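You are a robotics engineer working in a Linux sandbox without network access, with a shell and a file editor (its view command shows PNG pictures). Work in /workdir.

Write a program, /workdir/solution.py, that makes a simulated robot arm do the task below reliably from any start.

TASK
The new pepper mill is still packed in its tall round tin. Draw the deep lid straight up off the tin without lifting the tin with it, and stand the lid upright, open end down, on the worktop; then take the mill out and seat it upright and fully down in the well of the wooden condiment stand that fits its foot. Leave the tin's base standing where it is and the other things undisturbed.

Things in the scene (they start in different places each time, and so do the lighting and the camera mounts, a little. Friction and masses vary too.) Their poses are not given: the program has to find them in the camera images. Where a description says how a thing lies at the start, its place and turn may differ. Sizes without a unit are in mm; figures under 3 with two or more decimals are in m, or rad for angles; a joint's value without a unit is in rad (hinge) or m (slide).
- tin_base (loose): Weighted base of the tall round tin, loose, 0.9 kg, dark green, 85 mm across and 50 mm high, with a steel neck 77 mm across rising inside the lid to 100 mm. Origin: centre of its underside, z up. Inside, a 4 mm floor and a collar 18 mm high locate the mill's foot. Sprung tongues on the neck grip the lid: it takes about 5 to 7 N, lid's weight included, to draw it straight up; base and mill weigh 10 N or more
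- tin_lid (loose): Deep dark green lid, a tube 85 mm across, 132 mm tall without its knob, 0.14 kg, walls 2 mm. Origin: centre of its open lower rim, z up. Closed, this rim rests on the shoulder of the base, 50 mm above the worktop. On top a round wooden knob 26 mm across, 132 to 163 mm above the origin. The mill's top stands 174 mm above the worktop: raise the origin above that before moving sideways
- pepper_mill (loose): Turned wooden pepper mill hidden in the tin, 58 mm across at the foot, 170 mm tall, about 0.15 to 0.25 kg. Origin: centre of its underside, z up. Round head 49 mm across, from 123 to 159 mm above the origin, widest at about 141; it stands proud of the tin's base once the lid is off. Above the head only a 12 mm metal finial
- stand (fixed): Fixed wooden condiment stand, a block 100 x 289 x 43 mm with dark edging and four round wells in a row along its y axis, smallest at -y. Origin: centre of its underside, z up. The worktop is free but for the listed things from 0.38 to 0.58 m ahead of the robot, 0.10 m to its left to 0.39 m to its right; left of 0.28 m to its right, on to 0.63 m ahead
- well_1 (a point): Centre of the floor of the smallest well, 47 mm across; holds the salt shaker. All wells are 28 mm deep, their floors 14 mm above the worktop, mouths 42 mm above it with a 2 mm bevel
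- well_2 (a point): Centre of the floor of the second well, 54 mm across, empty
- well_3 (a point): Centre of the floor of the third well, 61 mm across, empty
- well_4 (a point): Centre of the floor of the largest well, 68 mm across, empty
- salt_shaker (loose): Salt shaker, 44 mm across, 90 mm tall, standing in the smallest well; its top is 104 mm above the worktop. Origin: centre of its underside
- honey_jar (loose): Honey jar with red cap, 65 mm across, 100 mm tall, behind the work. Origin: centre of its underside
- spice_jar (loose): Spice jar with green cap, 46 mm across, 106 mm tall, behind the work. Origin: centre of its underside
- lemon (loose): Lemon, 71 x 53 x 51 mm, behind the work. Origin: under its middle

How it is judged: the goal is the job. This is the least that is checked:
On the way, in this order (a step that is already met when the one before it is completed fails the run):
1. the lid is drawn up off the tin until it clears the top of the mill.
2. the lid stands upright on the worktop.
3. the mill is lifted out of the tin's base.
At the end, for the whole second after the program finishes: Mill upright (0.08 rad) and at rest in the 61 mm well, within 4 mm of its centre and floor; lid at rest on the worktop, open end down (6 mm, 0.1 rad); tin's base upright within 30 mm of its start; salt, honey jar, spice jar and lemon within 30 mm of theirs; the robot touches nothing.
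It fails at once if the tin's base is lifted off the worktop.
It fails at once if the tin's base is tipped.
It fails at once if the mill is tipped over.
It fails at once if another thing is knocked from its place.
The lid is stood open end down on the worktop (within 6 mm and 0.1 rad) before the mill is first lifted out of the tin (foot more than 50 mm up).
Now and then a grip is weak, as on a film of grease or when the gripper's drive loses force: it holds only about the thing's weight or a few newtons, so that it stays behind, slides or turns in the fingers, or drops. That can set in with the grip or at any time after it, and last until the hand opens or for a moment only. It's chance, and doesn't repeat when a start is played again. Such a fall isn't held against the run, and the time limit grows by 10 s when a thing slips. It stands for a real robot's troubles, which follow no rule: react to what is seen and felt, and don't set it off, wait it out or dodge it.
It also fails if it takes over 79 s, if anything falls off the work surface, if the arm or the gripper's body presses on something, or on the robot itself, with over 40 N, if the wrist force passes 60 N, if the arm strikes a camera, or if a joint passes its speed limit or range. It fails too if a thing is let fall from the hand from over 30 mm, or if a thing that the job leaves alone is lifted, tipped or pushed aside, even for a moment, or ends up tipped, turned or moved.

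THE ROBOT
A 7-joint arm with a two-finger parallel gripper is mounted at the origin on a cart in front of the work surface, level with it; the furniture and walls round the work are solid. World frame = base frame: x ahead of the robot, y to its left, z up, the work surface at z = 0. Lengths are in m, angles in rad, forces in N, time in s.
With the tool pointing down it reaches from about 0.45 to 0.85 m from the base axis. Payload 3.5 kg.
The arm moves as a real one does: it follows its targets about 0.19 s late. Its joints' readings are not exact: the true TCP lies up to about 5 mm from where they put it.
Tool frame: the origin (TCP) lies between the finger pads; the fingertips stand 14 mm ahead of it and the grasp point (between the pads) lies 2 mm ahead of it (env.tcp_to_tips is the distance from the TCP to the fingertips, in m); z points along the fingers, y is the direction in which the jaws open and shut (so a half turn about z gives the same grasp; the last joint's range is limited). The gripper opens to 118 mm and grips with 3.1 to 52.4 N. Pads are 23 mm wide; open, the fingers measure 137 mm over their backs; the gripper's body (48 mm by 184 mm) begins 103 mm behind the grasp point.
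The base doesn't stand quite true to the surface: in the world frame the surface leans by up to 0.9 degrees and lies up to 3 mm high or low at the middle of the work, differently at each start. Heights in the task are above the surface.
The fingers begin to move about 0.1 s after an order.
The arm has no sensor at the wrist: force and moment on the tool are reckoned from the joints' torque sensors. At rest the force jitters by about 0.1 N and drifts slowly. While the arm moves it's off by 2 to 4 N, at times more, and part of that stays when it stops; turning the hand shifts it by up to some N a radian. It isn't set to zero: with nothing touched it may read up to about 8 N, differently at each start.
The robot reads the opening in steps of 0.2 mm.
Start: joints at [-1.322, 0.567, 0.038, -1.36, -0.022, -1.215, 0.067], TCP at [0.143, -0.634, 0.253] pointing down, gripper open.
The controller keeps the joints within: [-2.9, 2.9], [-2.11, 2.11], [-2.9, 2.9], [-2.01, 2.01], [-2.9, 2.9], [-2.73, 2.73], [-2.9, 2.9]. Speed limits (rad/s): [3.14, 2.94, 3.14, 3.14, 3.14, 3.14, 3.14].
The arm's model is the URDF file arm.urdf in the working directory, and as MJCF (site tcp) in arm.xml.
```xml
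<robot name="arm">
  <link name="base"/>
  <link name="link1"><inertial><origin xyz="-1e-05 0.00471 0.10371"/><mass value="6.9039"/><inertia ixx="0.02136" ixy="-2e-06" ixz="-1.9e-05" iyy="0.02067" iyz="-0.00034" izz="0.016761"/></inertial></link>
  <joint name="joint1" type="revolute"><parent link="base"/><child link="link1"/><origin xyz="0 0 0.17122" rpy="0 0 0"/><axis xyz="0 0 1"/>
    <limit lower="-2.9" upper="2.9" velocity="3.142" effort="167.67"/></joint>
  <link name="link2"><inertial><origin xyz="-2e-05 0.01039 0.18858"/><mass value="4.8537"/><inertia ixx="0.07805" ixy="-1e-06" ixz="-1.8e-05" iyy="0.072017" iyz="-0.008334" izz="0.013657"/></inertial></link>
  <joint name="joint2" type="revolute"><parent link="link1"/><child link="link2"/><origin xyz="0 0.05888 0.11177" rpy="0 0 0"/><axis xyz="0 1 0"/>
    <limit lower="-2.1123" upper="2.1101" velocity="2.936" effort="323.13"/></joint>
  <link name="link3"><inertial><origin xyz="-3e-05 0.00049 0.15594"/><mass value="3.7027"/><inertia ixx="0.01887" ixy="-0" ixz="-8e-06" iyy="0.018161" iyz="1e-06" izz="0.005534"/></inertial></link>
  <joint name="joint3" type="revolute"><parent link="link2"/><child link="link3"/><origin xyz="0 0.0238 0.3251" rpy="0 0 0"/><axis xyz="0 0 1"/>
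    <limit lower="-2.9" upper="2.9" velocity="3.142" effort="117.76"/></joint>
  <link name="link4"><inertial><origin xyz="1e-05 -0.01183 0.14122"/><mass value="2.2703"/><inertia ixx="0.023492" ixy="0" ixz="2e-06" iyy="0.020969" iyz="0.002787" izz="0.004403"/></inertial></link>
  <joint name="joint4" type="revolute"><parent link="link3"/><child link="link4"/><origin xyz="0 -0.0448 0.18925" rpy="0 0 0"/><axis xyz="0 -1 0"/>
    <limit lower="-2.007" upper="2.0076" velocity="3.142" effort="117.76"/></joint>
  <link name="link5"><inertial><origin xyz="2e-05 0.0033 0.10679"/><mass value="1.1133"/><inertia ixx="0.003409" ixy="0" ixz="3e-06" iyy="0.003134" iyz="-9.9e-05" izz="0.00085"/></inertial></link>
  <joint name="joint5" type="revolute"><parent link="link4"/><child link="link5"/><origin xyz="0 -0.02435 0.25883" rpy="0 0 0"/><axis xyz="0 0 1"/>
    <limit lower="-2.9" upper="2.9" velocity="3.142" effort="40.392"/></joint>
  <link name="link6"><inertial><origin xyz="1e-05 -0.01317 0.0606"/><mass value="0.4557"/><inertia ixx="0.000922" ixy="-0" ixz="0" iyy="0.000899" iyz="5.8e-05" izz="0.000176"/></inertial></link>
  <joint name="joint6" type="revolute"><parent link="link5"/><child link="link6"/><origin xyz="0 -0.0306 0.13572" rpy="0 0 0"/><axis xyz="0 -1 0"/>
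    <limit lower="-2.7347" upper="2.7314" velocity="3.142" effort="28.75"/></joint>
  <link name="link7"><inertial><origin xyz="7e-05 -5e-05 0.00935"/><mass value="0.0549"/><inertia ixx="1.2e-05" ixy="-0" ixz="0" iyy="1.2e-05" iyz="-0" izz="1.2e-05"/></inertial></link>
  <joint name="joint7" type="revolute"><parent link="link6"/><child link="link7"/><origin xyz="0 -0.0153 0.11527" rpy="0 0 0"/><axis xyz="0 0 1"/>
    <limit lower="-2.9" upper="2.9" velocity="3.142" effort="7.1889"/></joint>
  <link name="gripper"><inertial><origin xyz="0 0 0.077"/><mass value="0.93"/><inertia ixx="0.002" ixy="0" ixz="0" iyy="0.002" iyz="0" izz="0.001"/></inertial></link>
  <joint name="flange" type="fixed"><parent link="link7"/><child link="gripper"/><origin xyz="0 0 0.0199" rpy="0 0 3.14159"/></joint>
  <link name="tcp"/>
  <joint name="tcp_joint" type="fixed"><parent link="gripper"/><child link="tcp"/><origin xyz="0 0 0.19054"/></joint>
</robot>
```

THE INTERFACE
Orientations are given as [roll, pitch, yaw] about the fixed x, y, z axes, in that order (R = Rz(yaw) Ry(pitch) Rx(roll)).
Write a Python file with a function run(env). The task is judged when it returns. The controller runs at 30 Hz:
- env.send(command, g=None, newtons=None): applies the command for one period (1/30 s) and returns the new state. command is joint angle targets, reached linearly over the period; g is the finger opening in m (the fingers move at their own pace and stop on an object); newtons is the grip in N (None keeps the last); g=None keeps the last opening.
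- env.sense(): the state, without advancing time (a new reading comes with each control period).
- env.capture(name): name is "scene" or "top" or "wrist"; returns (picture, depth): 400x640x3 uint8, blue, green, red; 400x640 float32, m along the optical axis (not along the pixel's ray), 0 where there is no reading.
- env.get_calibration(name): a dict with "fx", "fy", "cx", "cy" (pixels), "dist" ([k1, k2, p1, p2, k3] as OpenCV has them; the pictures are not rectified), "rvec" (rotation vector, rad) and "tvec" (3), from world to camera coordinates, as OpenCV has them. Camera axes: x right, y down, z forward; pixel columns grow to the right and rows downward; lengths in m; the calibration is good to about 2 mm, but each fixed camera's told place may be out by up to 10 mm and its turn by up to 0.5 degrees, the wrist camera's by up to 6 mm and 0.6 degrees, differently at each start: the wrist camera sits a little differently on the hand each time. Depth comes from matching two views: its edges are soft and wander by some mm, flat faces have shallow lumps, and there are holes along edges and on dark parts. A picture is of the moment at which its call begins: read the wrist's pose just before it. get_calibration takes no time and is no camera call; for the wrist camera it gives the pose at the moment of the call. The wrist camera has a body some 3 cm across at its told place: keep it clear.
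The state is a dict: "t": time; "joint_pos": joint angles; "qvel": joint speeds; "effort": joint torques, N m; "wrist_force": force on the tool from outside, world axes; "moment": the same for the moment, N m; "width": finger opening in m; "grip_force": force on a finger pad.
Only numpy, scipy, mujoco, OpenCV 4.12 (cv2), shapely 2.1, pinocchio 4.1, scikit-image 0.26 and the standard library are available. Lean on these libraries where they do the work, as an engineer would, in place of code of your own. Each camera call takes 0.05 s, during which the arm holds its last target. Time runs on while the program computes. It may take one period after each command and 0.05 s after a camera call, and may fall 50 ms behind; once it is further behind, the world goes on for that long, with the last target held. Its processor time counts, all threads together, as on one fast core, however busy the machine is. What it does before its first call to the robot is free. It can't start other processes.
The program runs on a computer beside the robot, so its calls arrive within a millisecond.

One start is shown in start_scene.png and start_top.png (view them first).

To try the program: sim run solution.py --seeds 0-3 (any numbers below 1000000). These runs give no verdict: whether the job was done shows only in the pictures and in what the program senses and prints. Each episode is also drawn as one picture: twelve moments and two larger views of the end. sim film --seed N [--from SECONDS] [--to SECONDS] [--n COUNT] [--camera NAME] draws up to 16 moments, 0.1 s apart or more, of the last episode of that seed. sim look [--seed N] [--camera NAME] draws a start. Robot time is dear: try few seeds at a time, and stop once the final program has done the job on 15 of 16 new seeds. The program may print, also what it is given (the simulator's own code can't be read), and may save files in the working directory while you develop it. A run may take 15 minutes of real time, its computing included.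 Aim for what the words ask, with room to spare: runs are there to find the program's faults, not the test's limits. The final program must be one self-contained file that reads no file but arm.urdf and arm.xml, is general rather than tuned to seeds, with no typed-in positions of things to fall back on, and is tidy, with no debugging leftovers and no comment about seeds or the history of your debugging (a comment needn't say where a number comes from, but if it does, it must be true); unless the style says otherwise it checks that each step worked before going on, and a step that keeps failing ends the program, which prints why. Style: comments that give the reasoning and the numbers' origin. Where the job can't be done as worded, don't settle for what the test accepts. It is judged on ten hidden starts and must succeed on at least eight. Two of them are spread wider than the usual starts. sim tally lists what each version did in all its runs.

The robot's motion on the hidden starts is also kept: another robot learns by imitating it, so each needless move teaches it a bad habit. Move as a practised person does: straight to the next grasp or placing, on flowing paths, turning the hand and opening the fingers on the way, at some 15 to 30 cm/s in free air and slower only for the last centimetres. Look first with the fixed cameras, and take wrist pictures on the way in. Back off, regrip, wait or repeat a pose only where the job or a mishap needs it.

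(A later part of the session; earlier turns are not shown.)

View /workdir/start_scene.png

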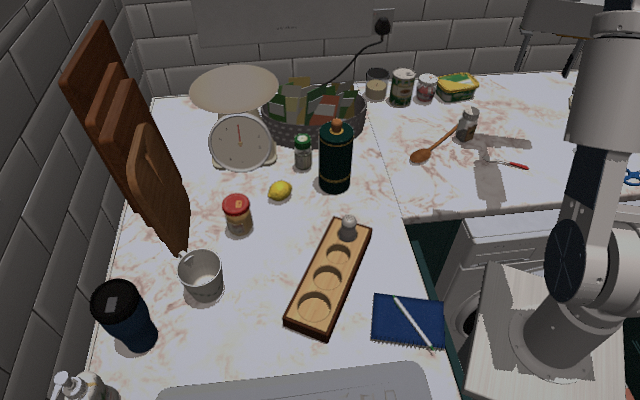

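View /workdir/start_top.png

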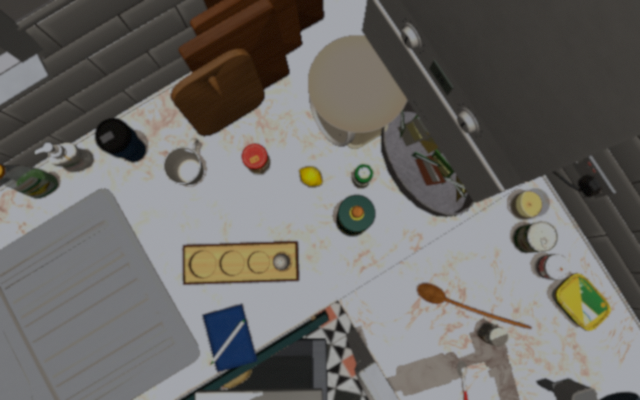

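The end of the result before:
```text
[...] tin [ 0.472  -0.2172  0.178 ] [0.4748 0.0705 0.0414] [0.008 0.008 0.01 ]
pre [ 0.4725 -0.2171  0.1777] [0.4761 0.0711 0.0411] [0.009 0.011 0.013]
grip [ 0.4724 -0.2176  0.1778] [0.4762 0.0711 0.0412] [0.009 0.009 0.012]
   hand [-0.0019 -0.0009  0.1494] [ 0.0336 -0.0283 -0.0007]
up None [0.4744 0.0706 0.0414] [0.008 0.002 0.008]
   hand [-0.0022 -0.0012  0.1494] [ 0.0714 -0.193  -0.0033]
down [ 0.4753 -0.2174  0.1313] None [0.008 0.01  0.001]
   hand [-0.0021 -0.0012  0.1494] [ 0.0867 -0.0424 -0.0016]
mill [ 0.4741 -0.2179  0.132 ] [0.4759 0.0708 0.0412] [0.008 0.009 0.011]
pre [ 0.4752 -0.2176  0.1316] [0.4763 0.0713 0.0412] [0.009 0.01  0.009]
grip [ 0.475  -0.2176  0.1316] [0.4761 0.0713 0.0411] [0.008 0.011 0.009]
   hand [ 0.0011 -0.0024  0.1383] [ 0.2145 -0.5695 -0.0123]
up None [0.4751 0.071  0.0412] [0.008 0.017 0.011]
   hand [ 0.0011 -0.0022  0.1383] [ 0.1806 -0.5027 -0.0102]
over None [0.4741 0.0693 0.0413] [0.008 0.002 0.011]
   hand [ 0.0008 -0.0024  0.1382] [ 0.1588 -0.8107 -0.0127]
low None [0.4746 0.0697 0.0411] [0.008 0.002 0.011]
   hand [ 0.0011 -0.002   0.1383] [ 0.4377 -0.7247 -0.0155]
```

```bash
cd /workdir; cat solution.py wrap.txt > dev.py; sim run dev.py --seeds 1-2
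cat > tr.py <<'E'
import pickle,sys,numpy as np,mujoco
np.set_printoptions(precision=1,suppress=True,linewidth=200,floatmode='fixed')
m=mujoco.MjModel.from_xml_path('arm.xml');d=mujoco.MjData(m)
def fk(q):d.qpos[:]=q;mujoco.mj_kinematics(m,d);return d.site_xpos[0]*1e3
S,C=pickle.load(open(sys.argv[1],'rb'));t0,t1,n=float(sys.argv[2]),float(sys.argv[3]),int(sys.argv[4])
print('caps',[round(c[1]['t'],2) for c in C])
for i in range(1,len(S),n):
    s,q,g,N=S[i]
    if t0<=s['t']<=t1:
        p=fk(s['joint_pos']);v=(p-fk(S[i-1][0]['joint_pos']))/(s['t']-S[i-1][0]['t']);print('%.2f'%s['t'],p,fk(q)-p,'v%3.0f'%np.linalg.norm(v),s['wrist_force'],'%.1f %.1f'%(s['width']*1e3,s['grip_force']))
E
```

```text
seed 1: stopped at 15.22 s: the program stopped with an error, or used up its computing time (15.22 s, 0.12 s of it while the program computed)
  peaks (forces smoothed over 0.04 s; joint_speed as a share of its limit): {'wrist_N': 25.04, 'joint_speed': 0.2}
  printed:
    Traceback (most recent call last):
      File "/workdir/dev.py", line 698, in run
        try:_run(e)
            ~~~~^^^
      File "/workdir/dev.py", line 679, in run
        job.move_mill()
        ~~~~~~~~~~~~~^^
      File "/workdir/dev.py", line 666, in move_mill
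        print("seated", mill.origin - self.well)
                        ^^^^^^^^^^^
    AttributeError: 'NoneType' object has no attribute 'origin'
    lid in hand [-0.0031  0.0011  0.1515] 0.015241655233209962
    touch True 3.590888676599513e-05
    lid height -8.906751504569876e-05
    mill off [-0.0003  0.0029  0.0039] 0.004061743417577075
    well (array([ 0.4692, -0.299 ,  0.0425]), array([-0.2214,  0.9752])) [ 0.4656 -0.2895]
    mill in hand [0.0009 0.0031 0.1278] 0.03684460243357706 [-0.0004  0.0052 -0.0297]
    touch True 0.027280637803906438
    log d/r214184345.pkl t=15.2
seed 2: stopped at 14.45 s: the program stopped with an error, or used up its computing time (14.45 s, 0.15 s of it while the program computed)
  peaks (forces smoothed over 0.04 s; joint_speed as a share of its limit): {'wrist_N': 17.11, 'joint_speed': 0.18}
  printed:
    Traceback (most recent call last):
      File "/workdir/dev.py", line 698, in run
        try:_run(e)
            ~~~~^^^
      File "/workdir/dev.py", line 679, in run
        job.move_mill()
        ~~~~~~~~~~~~~^^
      File "/workdir/dev.py", line 666, in move_mill
        print("seated", mill.origin - self.well)
                        ^^^^^^^^^^^
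    AttributeError: 'NoneType' object has no attribute 'origin'
    lid in hand [-0.0012 -0.0009  0.1516] 0.004717796501213444
    touch True -0.0005078386111359023
    lid height -0.0002063451188745102
    mill off [ 0.0031 -0.001   0.0041] 0.003995086090272333
    well (array([0.4766, 0.0707, 0.0408]), array([0.1993, 0.9799])) [0.4864 0.0705]
    mill in hand [-0.0013 -0.0017  0.128 ] 0.013777487872627043 [-0.002  -0.0036 -0.0271]
    touch True 0.02602998512818655
    log d/r214185283.pkl t=14.4
seed 1 drawn, picture: /workdir/pics/film_13_1.png
seed 2 drawn, picture: /workdir/pics/film_13_2.png
2 run
```

```bash
cd /workdir; python tr.py d/r214184345.pkl 2.5 13.2 4;python tr.py d/r214184345.pkl 13.2 16 1; python tr.py d/r214185283.pkl 12.6 16 1
```

View /workdir/pics/film_13_1.png

```text
caps [0.0, 0.17, 3.96, 7.58, 8.99, 10.18, 14.03, 15.18]
2.56 [ 471.6 -343.1  253.7] [21.2 47.3 -0.2] v295 [ 1.1 -1.3 -0.9] 60.0 0.0
2.69 [ 488.1 -308.0  253.8] [17.4 47.0 -0.2] v287 [ 1.7 -0.9 -0.2] 60.0 0.0
2.83 [ 501.6 -273.2  253.8] [13.7 45.8 -0.2] v276 [ 1.2 -1.6 -0.6] 60.0 0.0
2.96 [ 512.4 -239.2  253.8] [10.2 43.8 -0.2] v262 [ 1.8 -1.8 -0.6] 60.0 0.0
3.09 [ 520.5 -206.5  253.8] [ 7.1 41.1 -0.2] v246 [ 1.0 -0.7 -2.7] 60.0 0.0
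3.23 [ 526.3 -175.8  253.8] [ 4.4 37.8 -0.2] v227 [ 1.6 -0.4 -1.0] 60.0 0.0
3.36 [ 530.0 -147.5  253.8] [ 2.3 34.1 -0.3] v206 [ 1.4 -0.2 -0.4] 60.0 0.0
3.49 [ 532.1 -121.9  253.8] [ 0.6 29.8 -0.3] v185 [ 2.0 -1.1 -3.2] 60.0 0.0
3.62 [532.8 -99.3 253.8] [-0.4 25.3 -0.3] v160 [ 1.8 -1.0 -1.9] 60.0 0.0
3.76 [532.7 -80.3 253.8] [-1.0 20.8 -0.2] v131 [ 0.7  1.0 -2.7] 60.0 0.0
3.89 [532.1 -65.0 253.7] [-1.1 16.2 -0.1] v106 [ 1.4 -0.3  0.8] 60.0 0.0
4.08 [531.1 -50.0 253.6] [-0.6  7.7 -0.9] v 60 [ 1.5  1.2 -2.0] 60.0 0.0
4.21 [530.9 -44.7 252.8] [ 0.5  1.3 -6.2] v 31 [ 1.4 -1.1 -1.9] 60.0 0.0
4.34 [531.6 -43.8 250.6] [  1.1  -4.6 -14.8] v 28 [-0.6  0.7 -0.8] 60.0 0.0
4.47 [532.9 -44.6 241.3] [  0.3  -5.7 -18.6] v 94 [ 0.7 -0.5  0.0] 60.0 0.0
4.61 [533.2 -47.4 227.5] [ -0.0  -2.9 -17.0] v107 [0.7 0.0 1.4] 60.0 0.0
4.74 [533.2 -49.1 214.8] [  0.0  -1.2 -12.9] v 89 [ 1.9  0.7 -0.1] 60.0 0.0
4.88 [533.1 -49.9 205.5] [ 0.1 -0.4 -6.4] v 58 [ 1.7 -0.3  0.4] 60.0 0.0
5.01 [533.1 -50.2 201.0] [ 0.1 -0.0 -1.8] v 21 [ 1.4 -0.3 -0.3] 57.5 0.0
5.14 [533.3 -50.4 199.8] [-0.0  0.1 -0.7] v  5 [1.9 1.0 1.1] 31.2 0.0
5.28 [533.4 -50.3 199.8] [-0.2  0.1  0.3] v  0 [1.4 1.7 3.0] 25.4 22.0
5.41 [533.4 -50.3 199.8] [-0.0  0.1  7.2] v  1 [1.2 1.6 3.0] 25.4 22.0
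5.54 [531.3 -50.3 200.6] [ 2.4  0.0 19.6] v 39 [ 4.0  0.6 -5.1] 25.4 22.0
5.67 [531.7 -50.2 212.4] [ 2.5  0.1 26.0] v120 [ 2.6  1.9 -4.5] 25.4 22.0
5.81 [533.0 -50.3 231.2] [ 1.7  0.2 28.6] v149 [ 1.4 -0.4 -5.5] 25.4 22.0
5.94 [533.6 -50.4 251.6] [ 1.6  0.3 30.8] v157 [ 1.2 -0.6 -3.1] 25.4 22.0
6.08 [534.3 -50.4 273.3] [ 1.5  0.4 30.7] v165 [ 1.1  0.2 -2.4] 25.4 22.0
6.21 [534.9 -50.4 294.9] [ 1.3  0.4 27.7] v158 [ 0.9  0.3 -2.4] 25.4 22.0
6.34 [535.5 -50.4 314.2] [ 0.6  1.9 22.0] v136 [ 0.9 -0.9 -3.6] 25.4 22.0
6.47 [535.3 -50.3 329.4] [-3.6 12.8 14.3] v101 [ 3.6 -1.0 -3.8] 25.4 22.0
6.61 [532.2 -42.6 339.1] [-9.3 24.8  5.9] v111 [ 1.8 -1.5 -2.7] 25.4 22.0
6.74 [528.4 -25.0 346.1] [-18.1  31.8  -1.1] v161 [ 2.4 -1.5 -1.3] 25.4 22.0
6.88 [516.8  -2.3 347.8] [-21.3  34.3  -2.8] v209 [ 1.8 -1.4 -2.2] 25.4 22.0
7.01 [502.0  22.2 347.8] [-21.2  31.6  -8.4] v210 [ 1.0 -1.0 -2.0] 25.4 22.0
7.14 [488.0  44.8 343.9] [-19.0  24.5 -18.8] v195 [ 1.3 -0.1 -1.7] 25.4 22.0
7.28 [475.9  62.4 332.3] [-13.3  14.8 -30.6] v179 [ 2.1  0.4 -0.8] 25.4 22.0
7.41 [468.1  73.0 314.7] [ -6.1   5.0 -42.2] v166 [0.0 0.6 0.2] 25.4 22.0
7.54 [465.5  77.1 289.1] [ -3.5   0.9 -46.0] v210 [ 1.3  1.1 -1.9] 25.4 22.0
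7.72 [464.5  78.2 252.7] [ -2.5  -0.2 -38.8] v169 [ 2.2 -0.3 -0.8] 25.4 22.0
7.86 [465.0  79.1 229.1] [ -3.0  -1.1 -40.3] v187 [ 1.6 -1.3 -1.2] 25.4 22.0
7.99 [464.9  80.1 204.4] [ -2.9  -2.1 -34.1] v179 [ 1.8  0.2 -0.8] 25.4 22.0
8.12 [464.7  80.8 184.0] [ -2.7  -2.8 -25.7] v137 [ 2.0  0.4 -1.8] 25.4 22.0
8.26 [464.3  81.1 168.6] [ -2.3  -3.1 -15.4] v106 [ 0.4 -1.1 -1.7] 25.4 22.0
8.39 [462.9  80.0 158.6] [-0.9 -2.0 -7.2] v 57 [ 0.8  1.1 -2.1] 25.4 22.0
8.53 [462.6  79.0 154.0] [-0.6 -1.0 -4.4] v 27 [ 1.3  0.9 -1.6] 25.4 22.0
8.66 [462.4  78.4 151.1] [-0.4 -0.4 -3.5] v 20 [ 1.0  0.4 -1.4] 25.4 22.0
8.79 [462.9  78.7 150.5] [-0.9 -0.7  0.2] v  1 [-1.1  5.4 26.2] 25.4 22.0
8.93 [462.6  78.5 150.2] [-0.6 -0.5  0.6] v  1 [0.5 0.1 0.3] 47.1 0.0
9.11 [462.6  78.4 150.2] [-0.6 -0.4  2.2] v  1 [ 0.7 -0.1 -0.1] 74.8 0.0
9.24 [461.5  78.3 150.3] [ 0.5 -0.3 14.3] v 28 [ 2.1  0.8 -1.4] 75.9 0.0
9.38 [457.7  77.0 157.6] [ 4.3  1.0 25.6] v 98 [ 0.9 -0.8 -2.9] 75.9 0.0
9.51 [460.6  76.9 176.0] [ 4.6 -3.3 23.7] v148 [ 1.0  1.3 -0.5] 75.9 0.0
9.64 [463.9  71.6 193.1] [ 10.3 -11.0  13.0] v138 [ 1.3  0.3 -1.5] 75.9 0.0
9.78 [471.7  62.0 202.6] [ 15.1 -21.7   3.6] v118 [-1.5  0.9 -1.1] 75.9 0.0
9.91 [482.8  45.0 207.2] [ 17.7 -29.5  -1.0] v179 [-0.3  0.8 -0.3] 75.9 0.0
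10.04 [495.8  22.3 209.3] [ 17.0 -32.7  -3.2] v204 [1.4 0.6 0.0] 75.9 0.0
10.18 [507.8  -2.5 209.4] [ 13.9 -30.0  -3.2] v205 [ 2.7  1.1 -1.2] 75.9 0.0
10.36 [519.2 -30.2 209.1] [  8.3 -16.1  -6.5] v128 [ 1.9  0.9 -1.4] 75.9 0.0
10.49 [524.2 -43.1 206.5] [  5.9  -5.6 -13.9] v 90 [1.6 1.2 1.0] 75.9 0.0
10.62 [528.1 -47.7 197.6] [  3.0   0.2 -19.7] v 95 [ 1.3 -0.8 -1.1] 75.9 0.0
10.76 [533.7 -47.8 185.1] [ -2.5   0.3 -23.7] v116 [ 1.8 -0.4 -0.4] 75.9 0.0
10.89 [532.5 -47.3 167.9] [ -1.3  -0.2 -21.9] v129 [1.5 0.4 0.1] 75.9 0.0
11.03 [531.8 -47.3 151.9] [ -0.6  -0.2 -17.3] v113 [ 1.9  1.0 -0.8] 75.9 0.0
11.16 [531.4 -47.4 139.3] [ -0.2  -0.1 -10.0] v 81 [ 1.7 -0.0  1.0] 75.9 0.0
11.29 [531.2 -47.4 132.2] [ 0.0 -0.1 -3.1] v 36 [ 1.4 -1.2 -1.1] 75.9 0.0
11.43 [531.3 -47.5 130.1] [-0.1  0.0 -1.0] v  8 [ 2.1 -0.1  0.3] 61.7 0.0
11.56 [531.5 -47.6 129.9] [-0.3  0.1 -0.5] v  2 [ 2.0 -0.1  3.0] 47.3 24.9
11.69 [531.5 -47.6 129.9] [-0.2  0.2  4.7] v  2 [ 2.0 -0.2  3.0] 47.3 24.9
11.82 [530.5 -47.5 130.1] [ 1.1  0.1 16.1] v 28 [ 2.0 -0.5 -2.7] 47.3 24.8
11.96 [528.4 -47.5 138.4] [ 3.6  0.1 24.3] v103 [ 3.3  0.4 -4.0] 47.3 24.8
12.09 [529.8 -47.5 155.8] [ 2.7  0.3 26.7] v139 [ 0.9 -0.0 -3.1] 47.3 24.8
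12.22 [531.3 -47.6 175.3] [ 1.7  0.4 27.9] v147 [-0.5  1.4 -2.7] 47.3 24.8
12.36 [531.8 -47.6 195.1] [ 1.6  0.5 27.2] v149 [ 0.9 -0.1 -3.8] 47.3 24.8
12.49 [532.4 -47.6 214.3] [ 1.4  0.2 23.4] v138 [ 1.1  0.4 -3.8] 47.3 24.9
12.62 [533.0 -47.9 230.9] [ 1.0 -6.0 16.8] v115 [ 1.5  1.3 -4.3] 47.3 24.8
12.76 [533.7 -52.7 242.8] [ -0.2 -16.1   8.2] v 91 [-0.5  1.2 -2.6] 47.3 24.8
12.89 [533.6 -65.0 248.5] [ -1.6 -26.0   2.5] v118 [ 2.8  1.4 -3.5] 47.3 24.8
13.03 [532.3 -84.8 250.9] [ -3.7 -34.2   0.2] v168 [ 1.2  2.2 -2.5] 47.3 24.8
13.16 [ 529.7 -110.6  253.0] [ -6.6 -40.1  -2.0] v210 [ 0.2  0.9 -3.6] 47.3 24.8
caps [0.0, 0.17, 3.96, 7.58, 8.99, 10.18, 14.03, 15.18]
13.22 [ 527.7 -125.2  254.0] [ -8.3 -42.1  -3.0] v226 [ 2.4  1.9 -3.5] 47.3 24.8
13.26 [ 526.4 -132.8  254.3] [ -9.1 -42.8  -3.2] v232 [ 1.4  1.2 -3.3] 47.3 24.8
13.29 [ 525.1 -140.6  254.4] [ -9.9 -43.3  -3.4] v237 [ 1.8  0.5 -3.0] 47.3 24.8
13.32 [ 523.5 -148.6  254.4] [-10.7 -43.6  -3.4] v243 [ 2.9  1.1 -3.6] 47.3 24.8
13.36 [ 521.8 -156.6  254.4] [-11.4 -43.7  -3.4] v247 [ 2.0  0.5 -3.0] 47.3 24.8
13.39 [ 520.0 -164.7  254.4] [-12.1 -43.6  -3.4] v249 [ 1.4  2.1 -2.2] 47.3 24.8
13.43 [ 517.9 -172.9  254.3] [-12.7 -43.3  -3.3] v253 [ 2.8  1.4 -3.4] 47.3 24.8
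13.46 [ 515.9 -181.0  254.3] [-13.3 -42.8  -3.3] v252 [ 2.0  1.6 -2.8] 47.3 24.8
13.49 [ 513.6 -189.2  254.3] [-13.7 -42.1  -3.3] v253 [ 1.0  0.5 -2.2] 47.3 24.8
13.53 [ 511.3 -197.2  254.3] [-14.1 -41.2  -3.3] v251 [ 2.7  0.5 -3.6] 47.3 24.8
13.56 [ 508.8 -205.1  254.3] [-14.4 -40.1  -3.3] v249 [ 1.5 -0.3 -3.0] 47.3 24.8
13.59 [ 506.3 -212.9  254.3] [-14.5 -38.9  -3.8] v244 [ 2.1 -0.2 -4.0] 47.3 24.9
13.62 [ 503.7 -220.5  254.3] [-14.6 -37.5  -4.9] v241 [ 2.2  0.9 -3.9] 47.3 24.9
13.66 [ 501.1 -227.9  254.2] [-14.5 -35.9  -6.5] v236 [ 2.1  0.9 -1.4] 47.3 24.9
13.69 [ 498.5 -235.0  254.0] [-14.4 -34.3  -8.5] v227 [ 1.7  1.7 -3.4] 47.3 24.9
13.72 [ 495.6 -241.8  253.5] [-13.8 -32.5 -10.8] v222 [ 1.3  1.3 -3.7] 47.3 24.9
13.76 [ 492.5 -248.1  252.7] [-13.0 -30.7 -13.4] v213 [ 2.6  1.1 -3.6] 47.3 24.9
13.79 [ 489.3 -254.1  251.6] [-11.8 -28.9 -16.2] v205 [ 2.5  1.5 -3.2] 47.3 24.9
13.82 [ 486.5 -259.9  250.3] [-10.8 -26.8 -19.3] v197 [ 0.5  2.5 -3.4] 47.3 24.8
13.86 [ 484.8 -265.7  248.9] [-10.8 -24.2 -22.9] v188 [ 0.2  1.2 -3.0] 47.3 24.9
13.89 [ 483.7 -271.4  247.1] [-11.1 -21.2 -26.7] v182 [-0.6  0.4 -2.5] 47.3 24.9
13.93 [ 482.9 -276.8  244.7] [-11.5 -18.1 -30.3] v180 [ 1.9 -0.0 -2.0] 47.3 24.9
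13.96 [ 481.5 -281.4  240.9] [-11.1 -15.3 -32.3] v183 [1.7 0.6 0.1] 47.3 24.9
13.99 [ 479.7 -285.2  236.1] [ -9.9 -12.7 -32.8] v191 [ 3.2 -1.2 -1.5] 47.3 24.9
14.03 [ 477.6 -288.3  230.6] [ -8.2 -10.4 -32.2] v201 [ 0.4  0.1 -2.9] 47.3 24.9
14.11 [ 473.5 -294.1  217.0] [ -4.3  -4.7 -23.2] v184 [ 2.1 -1.0 -2.5] 47.3 24.9
14.14 [ 472.4 -295.7  212.4] [ -3.2  -2.7 -22.8] v150 [ 1.5  0.4 -2.1] 47.3 24.9
14.18 [ 471.7 -296.9  208.2] [ -2.6  -0.9 -22.3] v133 [ 1.8  0.1 -2.7] 47.3 24.9
14.21 [ 471.3 -297.6  204.2] [ -2.2   0.7 -21.7] v123 [ 2.2  0.5 -2.6] 47.3 24.9
14.24 [ 470.8 -297.9  200.2] [ -1.8   2.0 -20.7] v119 [ 1.7 -0.2 -2.0] 47.3 24.9
14.28 [ 470.5 -298.0  196.4] [ -1.6   2.9 -19.3] v116 [-0.5  0.1 -1.9] 47.3 24.9
14.31 [ 470.2 -297.7  192.6] [ -1.3   3.3 -17.6] v114 [ 1.8  0.2 -2.2] 47.3 24.8
14.34 [ 469.7 -297.5  189.1] [ -0.9   3.6 -15.7] v107 [ 0.6 -1.0 -2.3] 47.3 24.8
14.38 [ 469.2 -297.2  185.7] [ -0.4   3.5 -13.6] v101 [ 1.0 -0.1 -3.6] 47.3 24.8
14.41 [ 468.8 -297.0  182.8] [ -0.0   3.2 -11.4] v 90 [ 1.8  1.2 -1.9] 47.3 24.8
14.44 [ 468.4 -296.8  180.2] [ 0.4  3.0 -9.3] v 78 [ 0.5  0.4 -3.5] 47.3 24.8
14.47 [ 468.1 -296.6  178.0] [ 0.7  2.8 -7.6] v 67 [ 1.2 -0.1 -2.5] 47.3 24.8
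14.51 [ 467.9 -296.5  176.2] [ 1.0  2.7 -6.2] v 54 [ 2.0  0.3 -2.9] 47.3 24.8
14.54 [ 467.8 -296.4  174.8] [ 1.1  2.6 -5.3] v 43 [ 1.9  1.1 -2.4] 47.3 24.8
14.57 [ 467.6 -296.4  173.6] [ 1.2  2.6 -4.6] v 35 [ 2.0  0.5 -2.4] 47.3 24.8
14.61 [ 467.7 -296.2  172.7] [ 1.1  2.4 -4.1] v 28 [ 2.1  0.6 -2.5] 47.3 24.8
14.64 [ 467.8 -296.0  171.9] [ 1.0  2.2 -3.8] v 25 [ 1.1  0.8 -1.2] 47.3 24.8
14.68 [ 467.9 -295.8  171.2] [ 0.9  2.0 -3.5] v 23 [ 1.5  0.6 -2.0] 47.3 24.8
14.71 [ 468.1 -295.5  170.6] [ 0.7  1.7 -3.4] v 20 [ 2.1  0.3 -1.5] 47.3 24.8
14.74 [ 468.2 -295.3  170.0] [ 0.6  1.5 -3.3] v 19 [ 1.9 -0.3 -1.7] 47.3 24.8
14.78 [ 468.3 -295.0  169.4] [ 0.5  1.2 -3.1] v 19 [ 1.0 -0.1 -2.5] 47.3 24.8
14.81 [ 468.4 -294.8  168.8] [ 0.4  1.0 -3.1] v 18 [ 1.4 -0.1 -2.3] 47.3 24.8
14.84 [ 468.6 -294.7  168.3] [ 0.3  0.9 -3.0] v 16 [1.6 0.9 0.5] 47.3 24.9
14.88 [ 469.0 -294.7  168.0] [-0.1  0.9 -3.4] v 15 [1.6 0.5 4.1] 47.3 24.9
14.91 [ 469.4 -294.8  167.8] [-0.5  1.0  0.2] v 14 [0.4 0.7 6.6] 47.3 24.9
14.94 [ 469.6 -294.8  167.7] [-0.8  1.0  0.4] v  8 [0.5 0.2 8.3] 47.3 25.0
14.97 [ 469.7 -294.7  167.6] [-0.8  0.9  0.4] v  4 [ 0.6 -0.4  7.6] 47.3 25.0
15.01 [ 469.6 -294.6  167.5] [-0.7  0.8  0.5] v  7 [ 0.5 -0.4 -0.8] 49.8 0.0
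15.04 [ 469.4 -294.5  167.4] [-0.6  0.7  0.6] v  7 [ 0.3 -0.3 -0.2] 55.1 0.0
15.07 [ 469.3 -294.4  167.3] [-0.5  0.6  0.7] v  3 [ 0.7 -0.3 -0.3] 61.5 0.0
15.11 [ 469.3 -294.3  167.3] [-0.5  0.5  0.7] v  3 [ 0.5 -1.0  0.1] 68.3 0.0
15.14 [ 469.4 -294.3  167.3] [-0.5  0.5  0.7] v  1 [ 0.4 -1.0  0.3] 72.3 0.0
15.18 [ 469.4 -294.3  167.3] [-0.5  0.5  0.7] v  0 [ 0.4 -0.8  0.0] 74.2 0.0
caps [0.0, 0.2, 3.02, 6.63, 8.08, 9.23, 13.18, 14.4]
12.62 [499.7 -51.4 251.8] [-6.2 44.9 -2.9] v257 [-1.6 -0.6 -4.2] 47.3 24.7
12.65 [499.3 -42.8 251.8] [-6.9 43.9 -2.9] v257 [ 0.1 -0.8 -5.2] 47.3 24.7
12.68 [498.7 -34.4 251.8] [-7.4 42.8 -2.9] v253 [ 0.6 -0.4 -4.5] 47.3 24.7
12.72 [498.0 -26.2 251.8] [-8.0 41.5 -2.9] v246 [ 1.0 -0.7 -6.1] 47.3 24.7
12.75 [497.2 -18.1 251.8] [-8.4 40.0 -3.5] v244 [-0.5  0.1 -6.0] 47.3 24.7
12.78 [496.3 -10.4 251.8] [-8.7 38.4 -4.6] v235 [ 0.0 -0.2 -6.2] 47.3 24.7
12.82 [495.3  -2.8 251.7] [-9.0 36.7 -6.1] v229 [-0.6 -0.2 -4.7] 47.3 24.7
12.85 [494.3   4.5 251.5] [-9.2 34.9 -8.2] v221 [ 0.4 -1.0 -4.1] 47.3 24.7
12.88 [493.2  11.5 251.0] [ -9.4  33.0 -10.5] v214 [ 0.9  0.4 -5.8] 47.3 24.7
12.92 [492.1  18.2 250.2] [ -9.4  30.9 -13.0] v205 [-0.2 -1.1 -3.8] 47.3 24.7
12.95 [491.0  24.6 249.0] [ -9.4  28.8 -15.7] v198 [ 1.1  0.7 -4.5] 47.3 24.7
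12.98 [489.8  30.6 247.5] [ -9.2  26.5 -18.6] v190 [ 0.1 -0.9 -4.2] 47.3 24.7
13.02 [488.6  36.3 245.8] [ -9.0  24.2 -22.0] v179 [-0.2  0.7 -6.0] 47.3 24.7
13.05 [487.6  41.5 244.0] [ -8.7  21.8 -25.7] v171 [ 0.7 -0.1 -3.7] 47.3 24.7
13.08 [486.6  46.4 241.7] [ -8.5  19.4 -29.5] v164 [-0.3 -0.6 -3.5] 47.3 24.7
13.12 [485.7  50.8 238.7] [ -8.1  16.9 -32.1] v164 [-1.2 -0.2 -3.8] 47.3 24.7
13.15 [484.8  54.8 234.8] [ -7.7  14.4 -33.5] v169 [-0.0 -0.2 -3.4] 47.3 24.7
13.18 [483.9  58.4 230.2] [ -7.1  11.8 -33.9] v175 [-0.7  0.1 -5.1] 47.3 24.7
13.27 [481.8  65.2 218.0] [ -5.2   5.4 -26.0] v170 [-0.5  0.5 -4.9] 47.3 24.7
13.30 [481.0  67.0 213.7] [ -4.6   3.2 -25.6] v143 [-0.4 -0.1 -4.6] 47.3 24.7
13.33 [480.6  68.5 209.6] [ -4.5   1.3 -25.1] v131 [ 0.1 -0.7 -4.9] 47.3 24.7
13.37 [480.2  69.4 205.4] [ -4.4  -0.2 -24.0] v128 [-0.4  0.3 -4.0] 47.3 24.7
13.40 [479.7  69.9 201.2] [ -4.2  -1.3 -22.6] v128 [-0.3 -0.2 -4.2] 47.3 24.7
13.43 [479.0  70.0 197.1] [ -3.9  -2.0 -20.7] v126 [-1.0 -0.3 -4.6] 47.3 24.7
13.47 [478.4  69.8 193.1] [ -3.5  -2.3 -18.5] v122 [-0.5  0.8 -5.3] 47.3 24.7
13.50 [477.7  69.6 189.3] [ -3.0  -2.4 -16.2] v116 [-0.4  0.2 -4.3] 47.3 24.7
13.53 [477.0  69.4 185.9] [ -2.4  -2.3 -13.7] v105 [-0.7  0.5 -4.3] 47.3 24.7
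13.57 [476.4  69.2 182.8] [ -1.7  -2.1 -11.1] v 94 [ 0.1  0.2 -6.0] 47.3 24.7
13.60 [475.9  69.1 180.2] [-1.2 -2.1 -9.0] v 79 [ 0.9  1.1 -5.2] 47.3 24.7
13.63 [475.5  69.0 178.0] [-0.8 -2.0 -7.3] v 66 [ 1.2  0.9 -4.4] 47.3 24.7
13.67 [475.2  69.0 176.3] [-0.6 -1.9 -6.0] v 52 [ 1.4  0.2 -5.2] 47.3 24.7
13.70 [475.0  69.0 175.0] [-0.4 -1.9 -5.1] v 41 [ 0.1 -0.5 -5.2] 47.3 24.7
13.73 [474.9  69.0 173.9] [-0.3 -1.9 -4.5] v 33 [-0.6  0.1 -5.5] 47.3 24.7
13.77 [474.8  69.0 173.0] [-0.2 -1.9 -4.1] v 27 [ 1.0  0.0 -5.6] 47.3 24.7
13.80 [474.8  69.0 172.2] [-0.2 -1.9 -3.8] v 22 [ 0.8  0.1 -5.2] 47.3 24.7
13.83 [474.8  69.0 171.5] [-0.2 -1.9 -3.6] v 21 [ 0.9 -0.3 -5.2] 47.3 24.7
13.87 [474.8  69.0 170.9] [-0.1 -1.9 -3.4] v 19 [ 0.5  0.2 -4.7] 47.3 24.7
13.90 [474.7  68.8 170.3] [-0.1 -1.7 -3.3] v 18 [ 0.6  0.4 -4.4] 47.3 24.7
13.93 [474.7  68.6 169.7] [-0.1 -1.5 -3.2] v 19 [ 0.7  0.2 -5.2] 47.3 24.7
13.97 [474.7  68.4 169.2] [-0.1 -1.3 -3.1] v 18 [-0.2  1.1 -5.4] 47.3 24.7
14.00 [474.7  68.2 168.6] [-0.1 -1.1 -3.1] v 18 [-0.8  0.4 -5.5] 47.3 24.7
14.03 [474.7  68.0 168.1] [-0.1 -0.9 -3.4] v 18 [-0.5  0.5 -4.7] 47.3 24.7
14.07 [474.9  67.8 167.6] [-0.3 -0.7 -4.2] v 15 [ 0.6  0.9 -0.5] 47.3 24.7
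14.10 [475.5  67.8 167.3] [-0.9 -0.7 -5.3] v 21 [1.4 0.2 3.3] 47.3 24.7
14.13 [476.1  67.7 166.9] [-1.5 -0.6  0.4] v 21 [2.3 0.5 7.8] 47.1 24.8
14.17 [476.7  67.6 166.6] [-2.0 -0.5  0.6] v 19 [ 4.6 -0.9  9.5] 47.1 24.8
14.20 [476.8  67.5 166.5] [-2.2 -0.5  0.7] v  5 [ 3.7 -0.3  9.1] 47.1 24.8
14.23 [476.4  67.5 166.3] [-1.8 -0.4  1.0] v 14 [ 1.2  0.9 -3.8] 49.8 0.0
14.27 [476.1  67.4 166.2] [-1.5 -0.3  1.1] v 10 [ 0.6  0.2 -3.1] 54.9 0.0
14.30 [476.0  67.4 166.1] [-1.4 -0.3  1.1] v  4 [-0.0  0.6 -2.6] 61.5 0.0
14.33 [476.0  67.4 166.1] [-1.4 -0.3  1.1] v  1 [ 0.0  0.9 -3.0] 68.3 0.0
14.37 [476.0  67.4 166.1] [-1.4 -0.3  1.1] v  1 [ 0.0  0.5 -2.8] 72.1 0.0
14.40 [476.0  67.4 166.1] [-1.4 -0.3  1.1] v  1 [ 0.1  0.6 -2.5] 74.0 0.0
```

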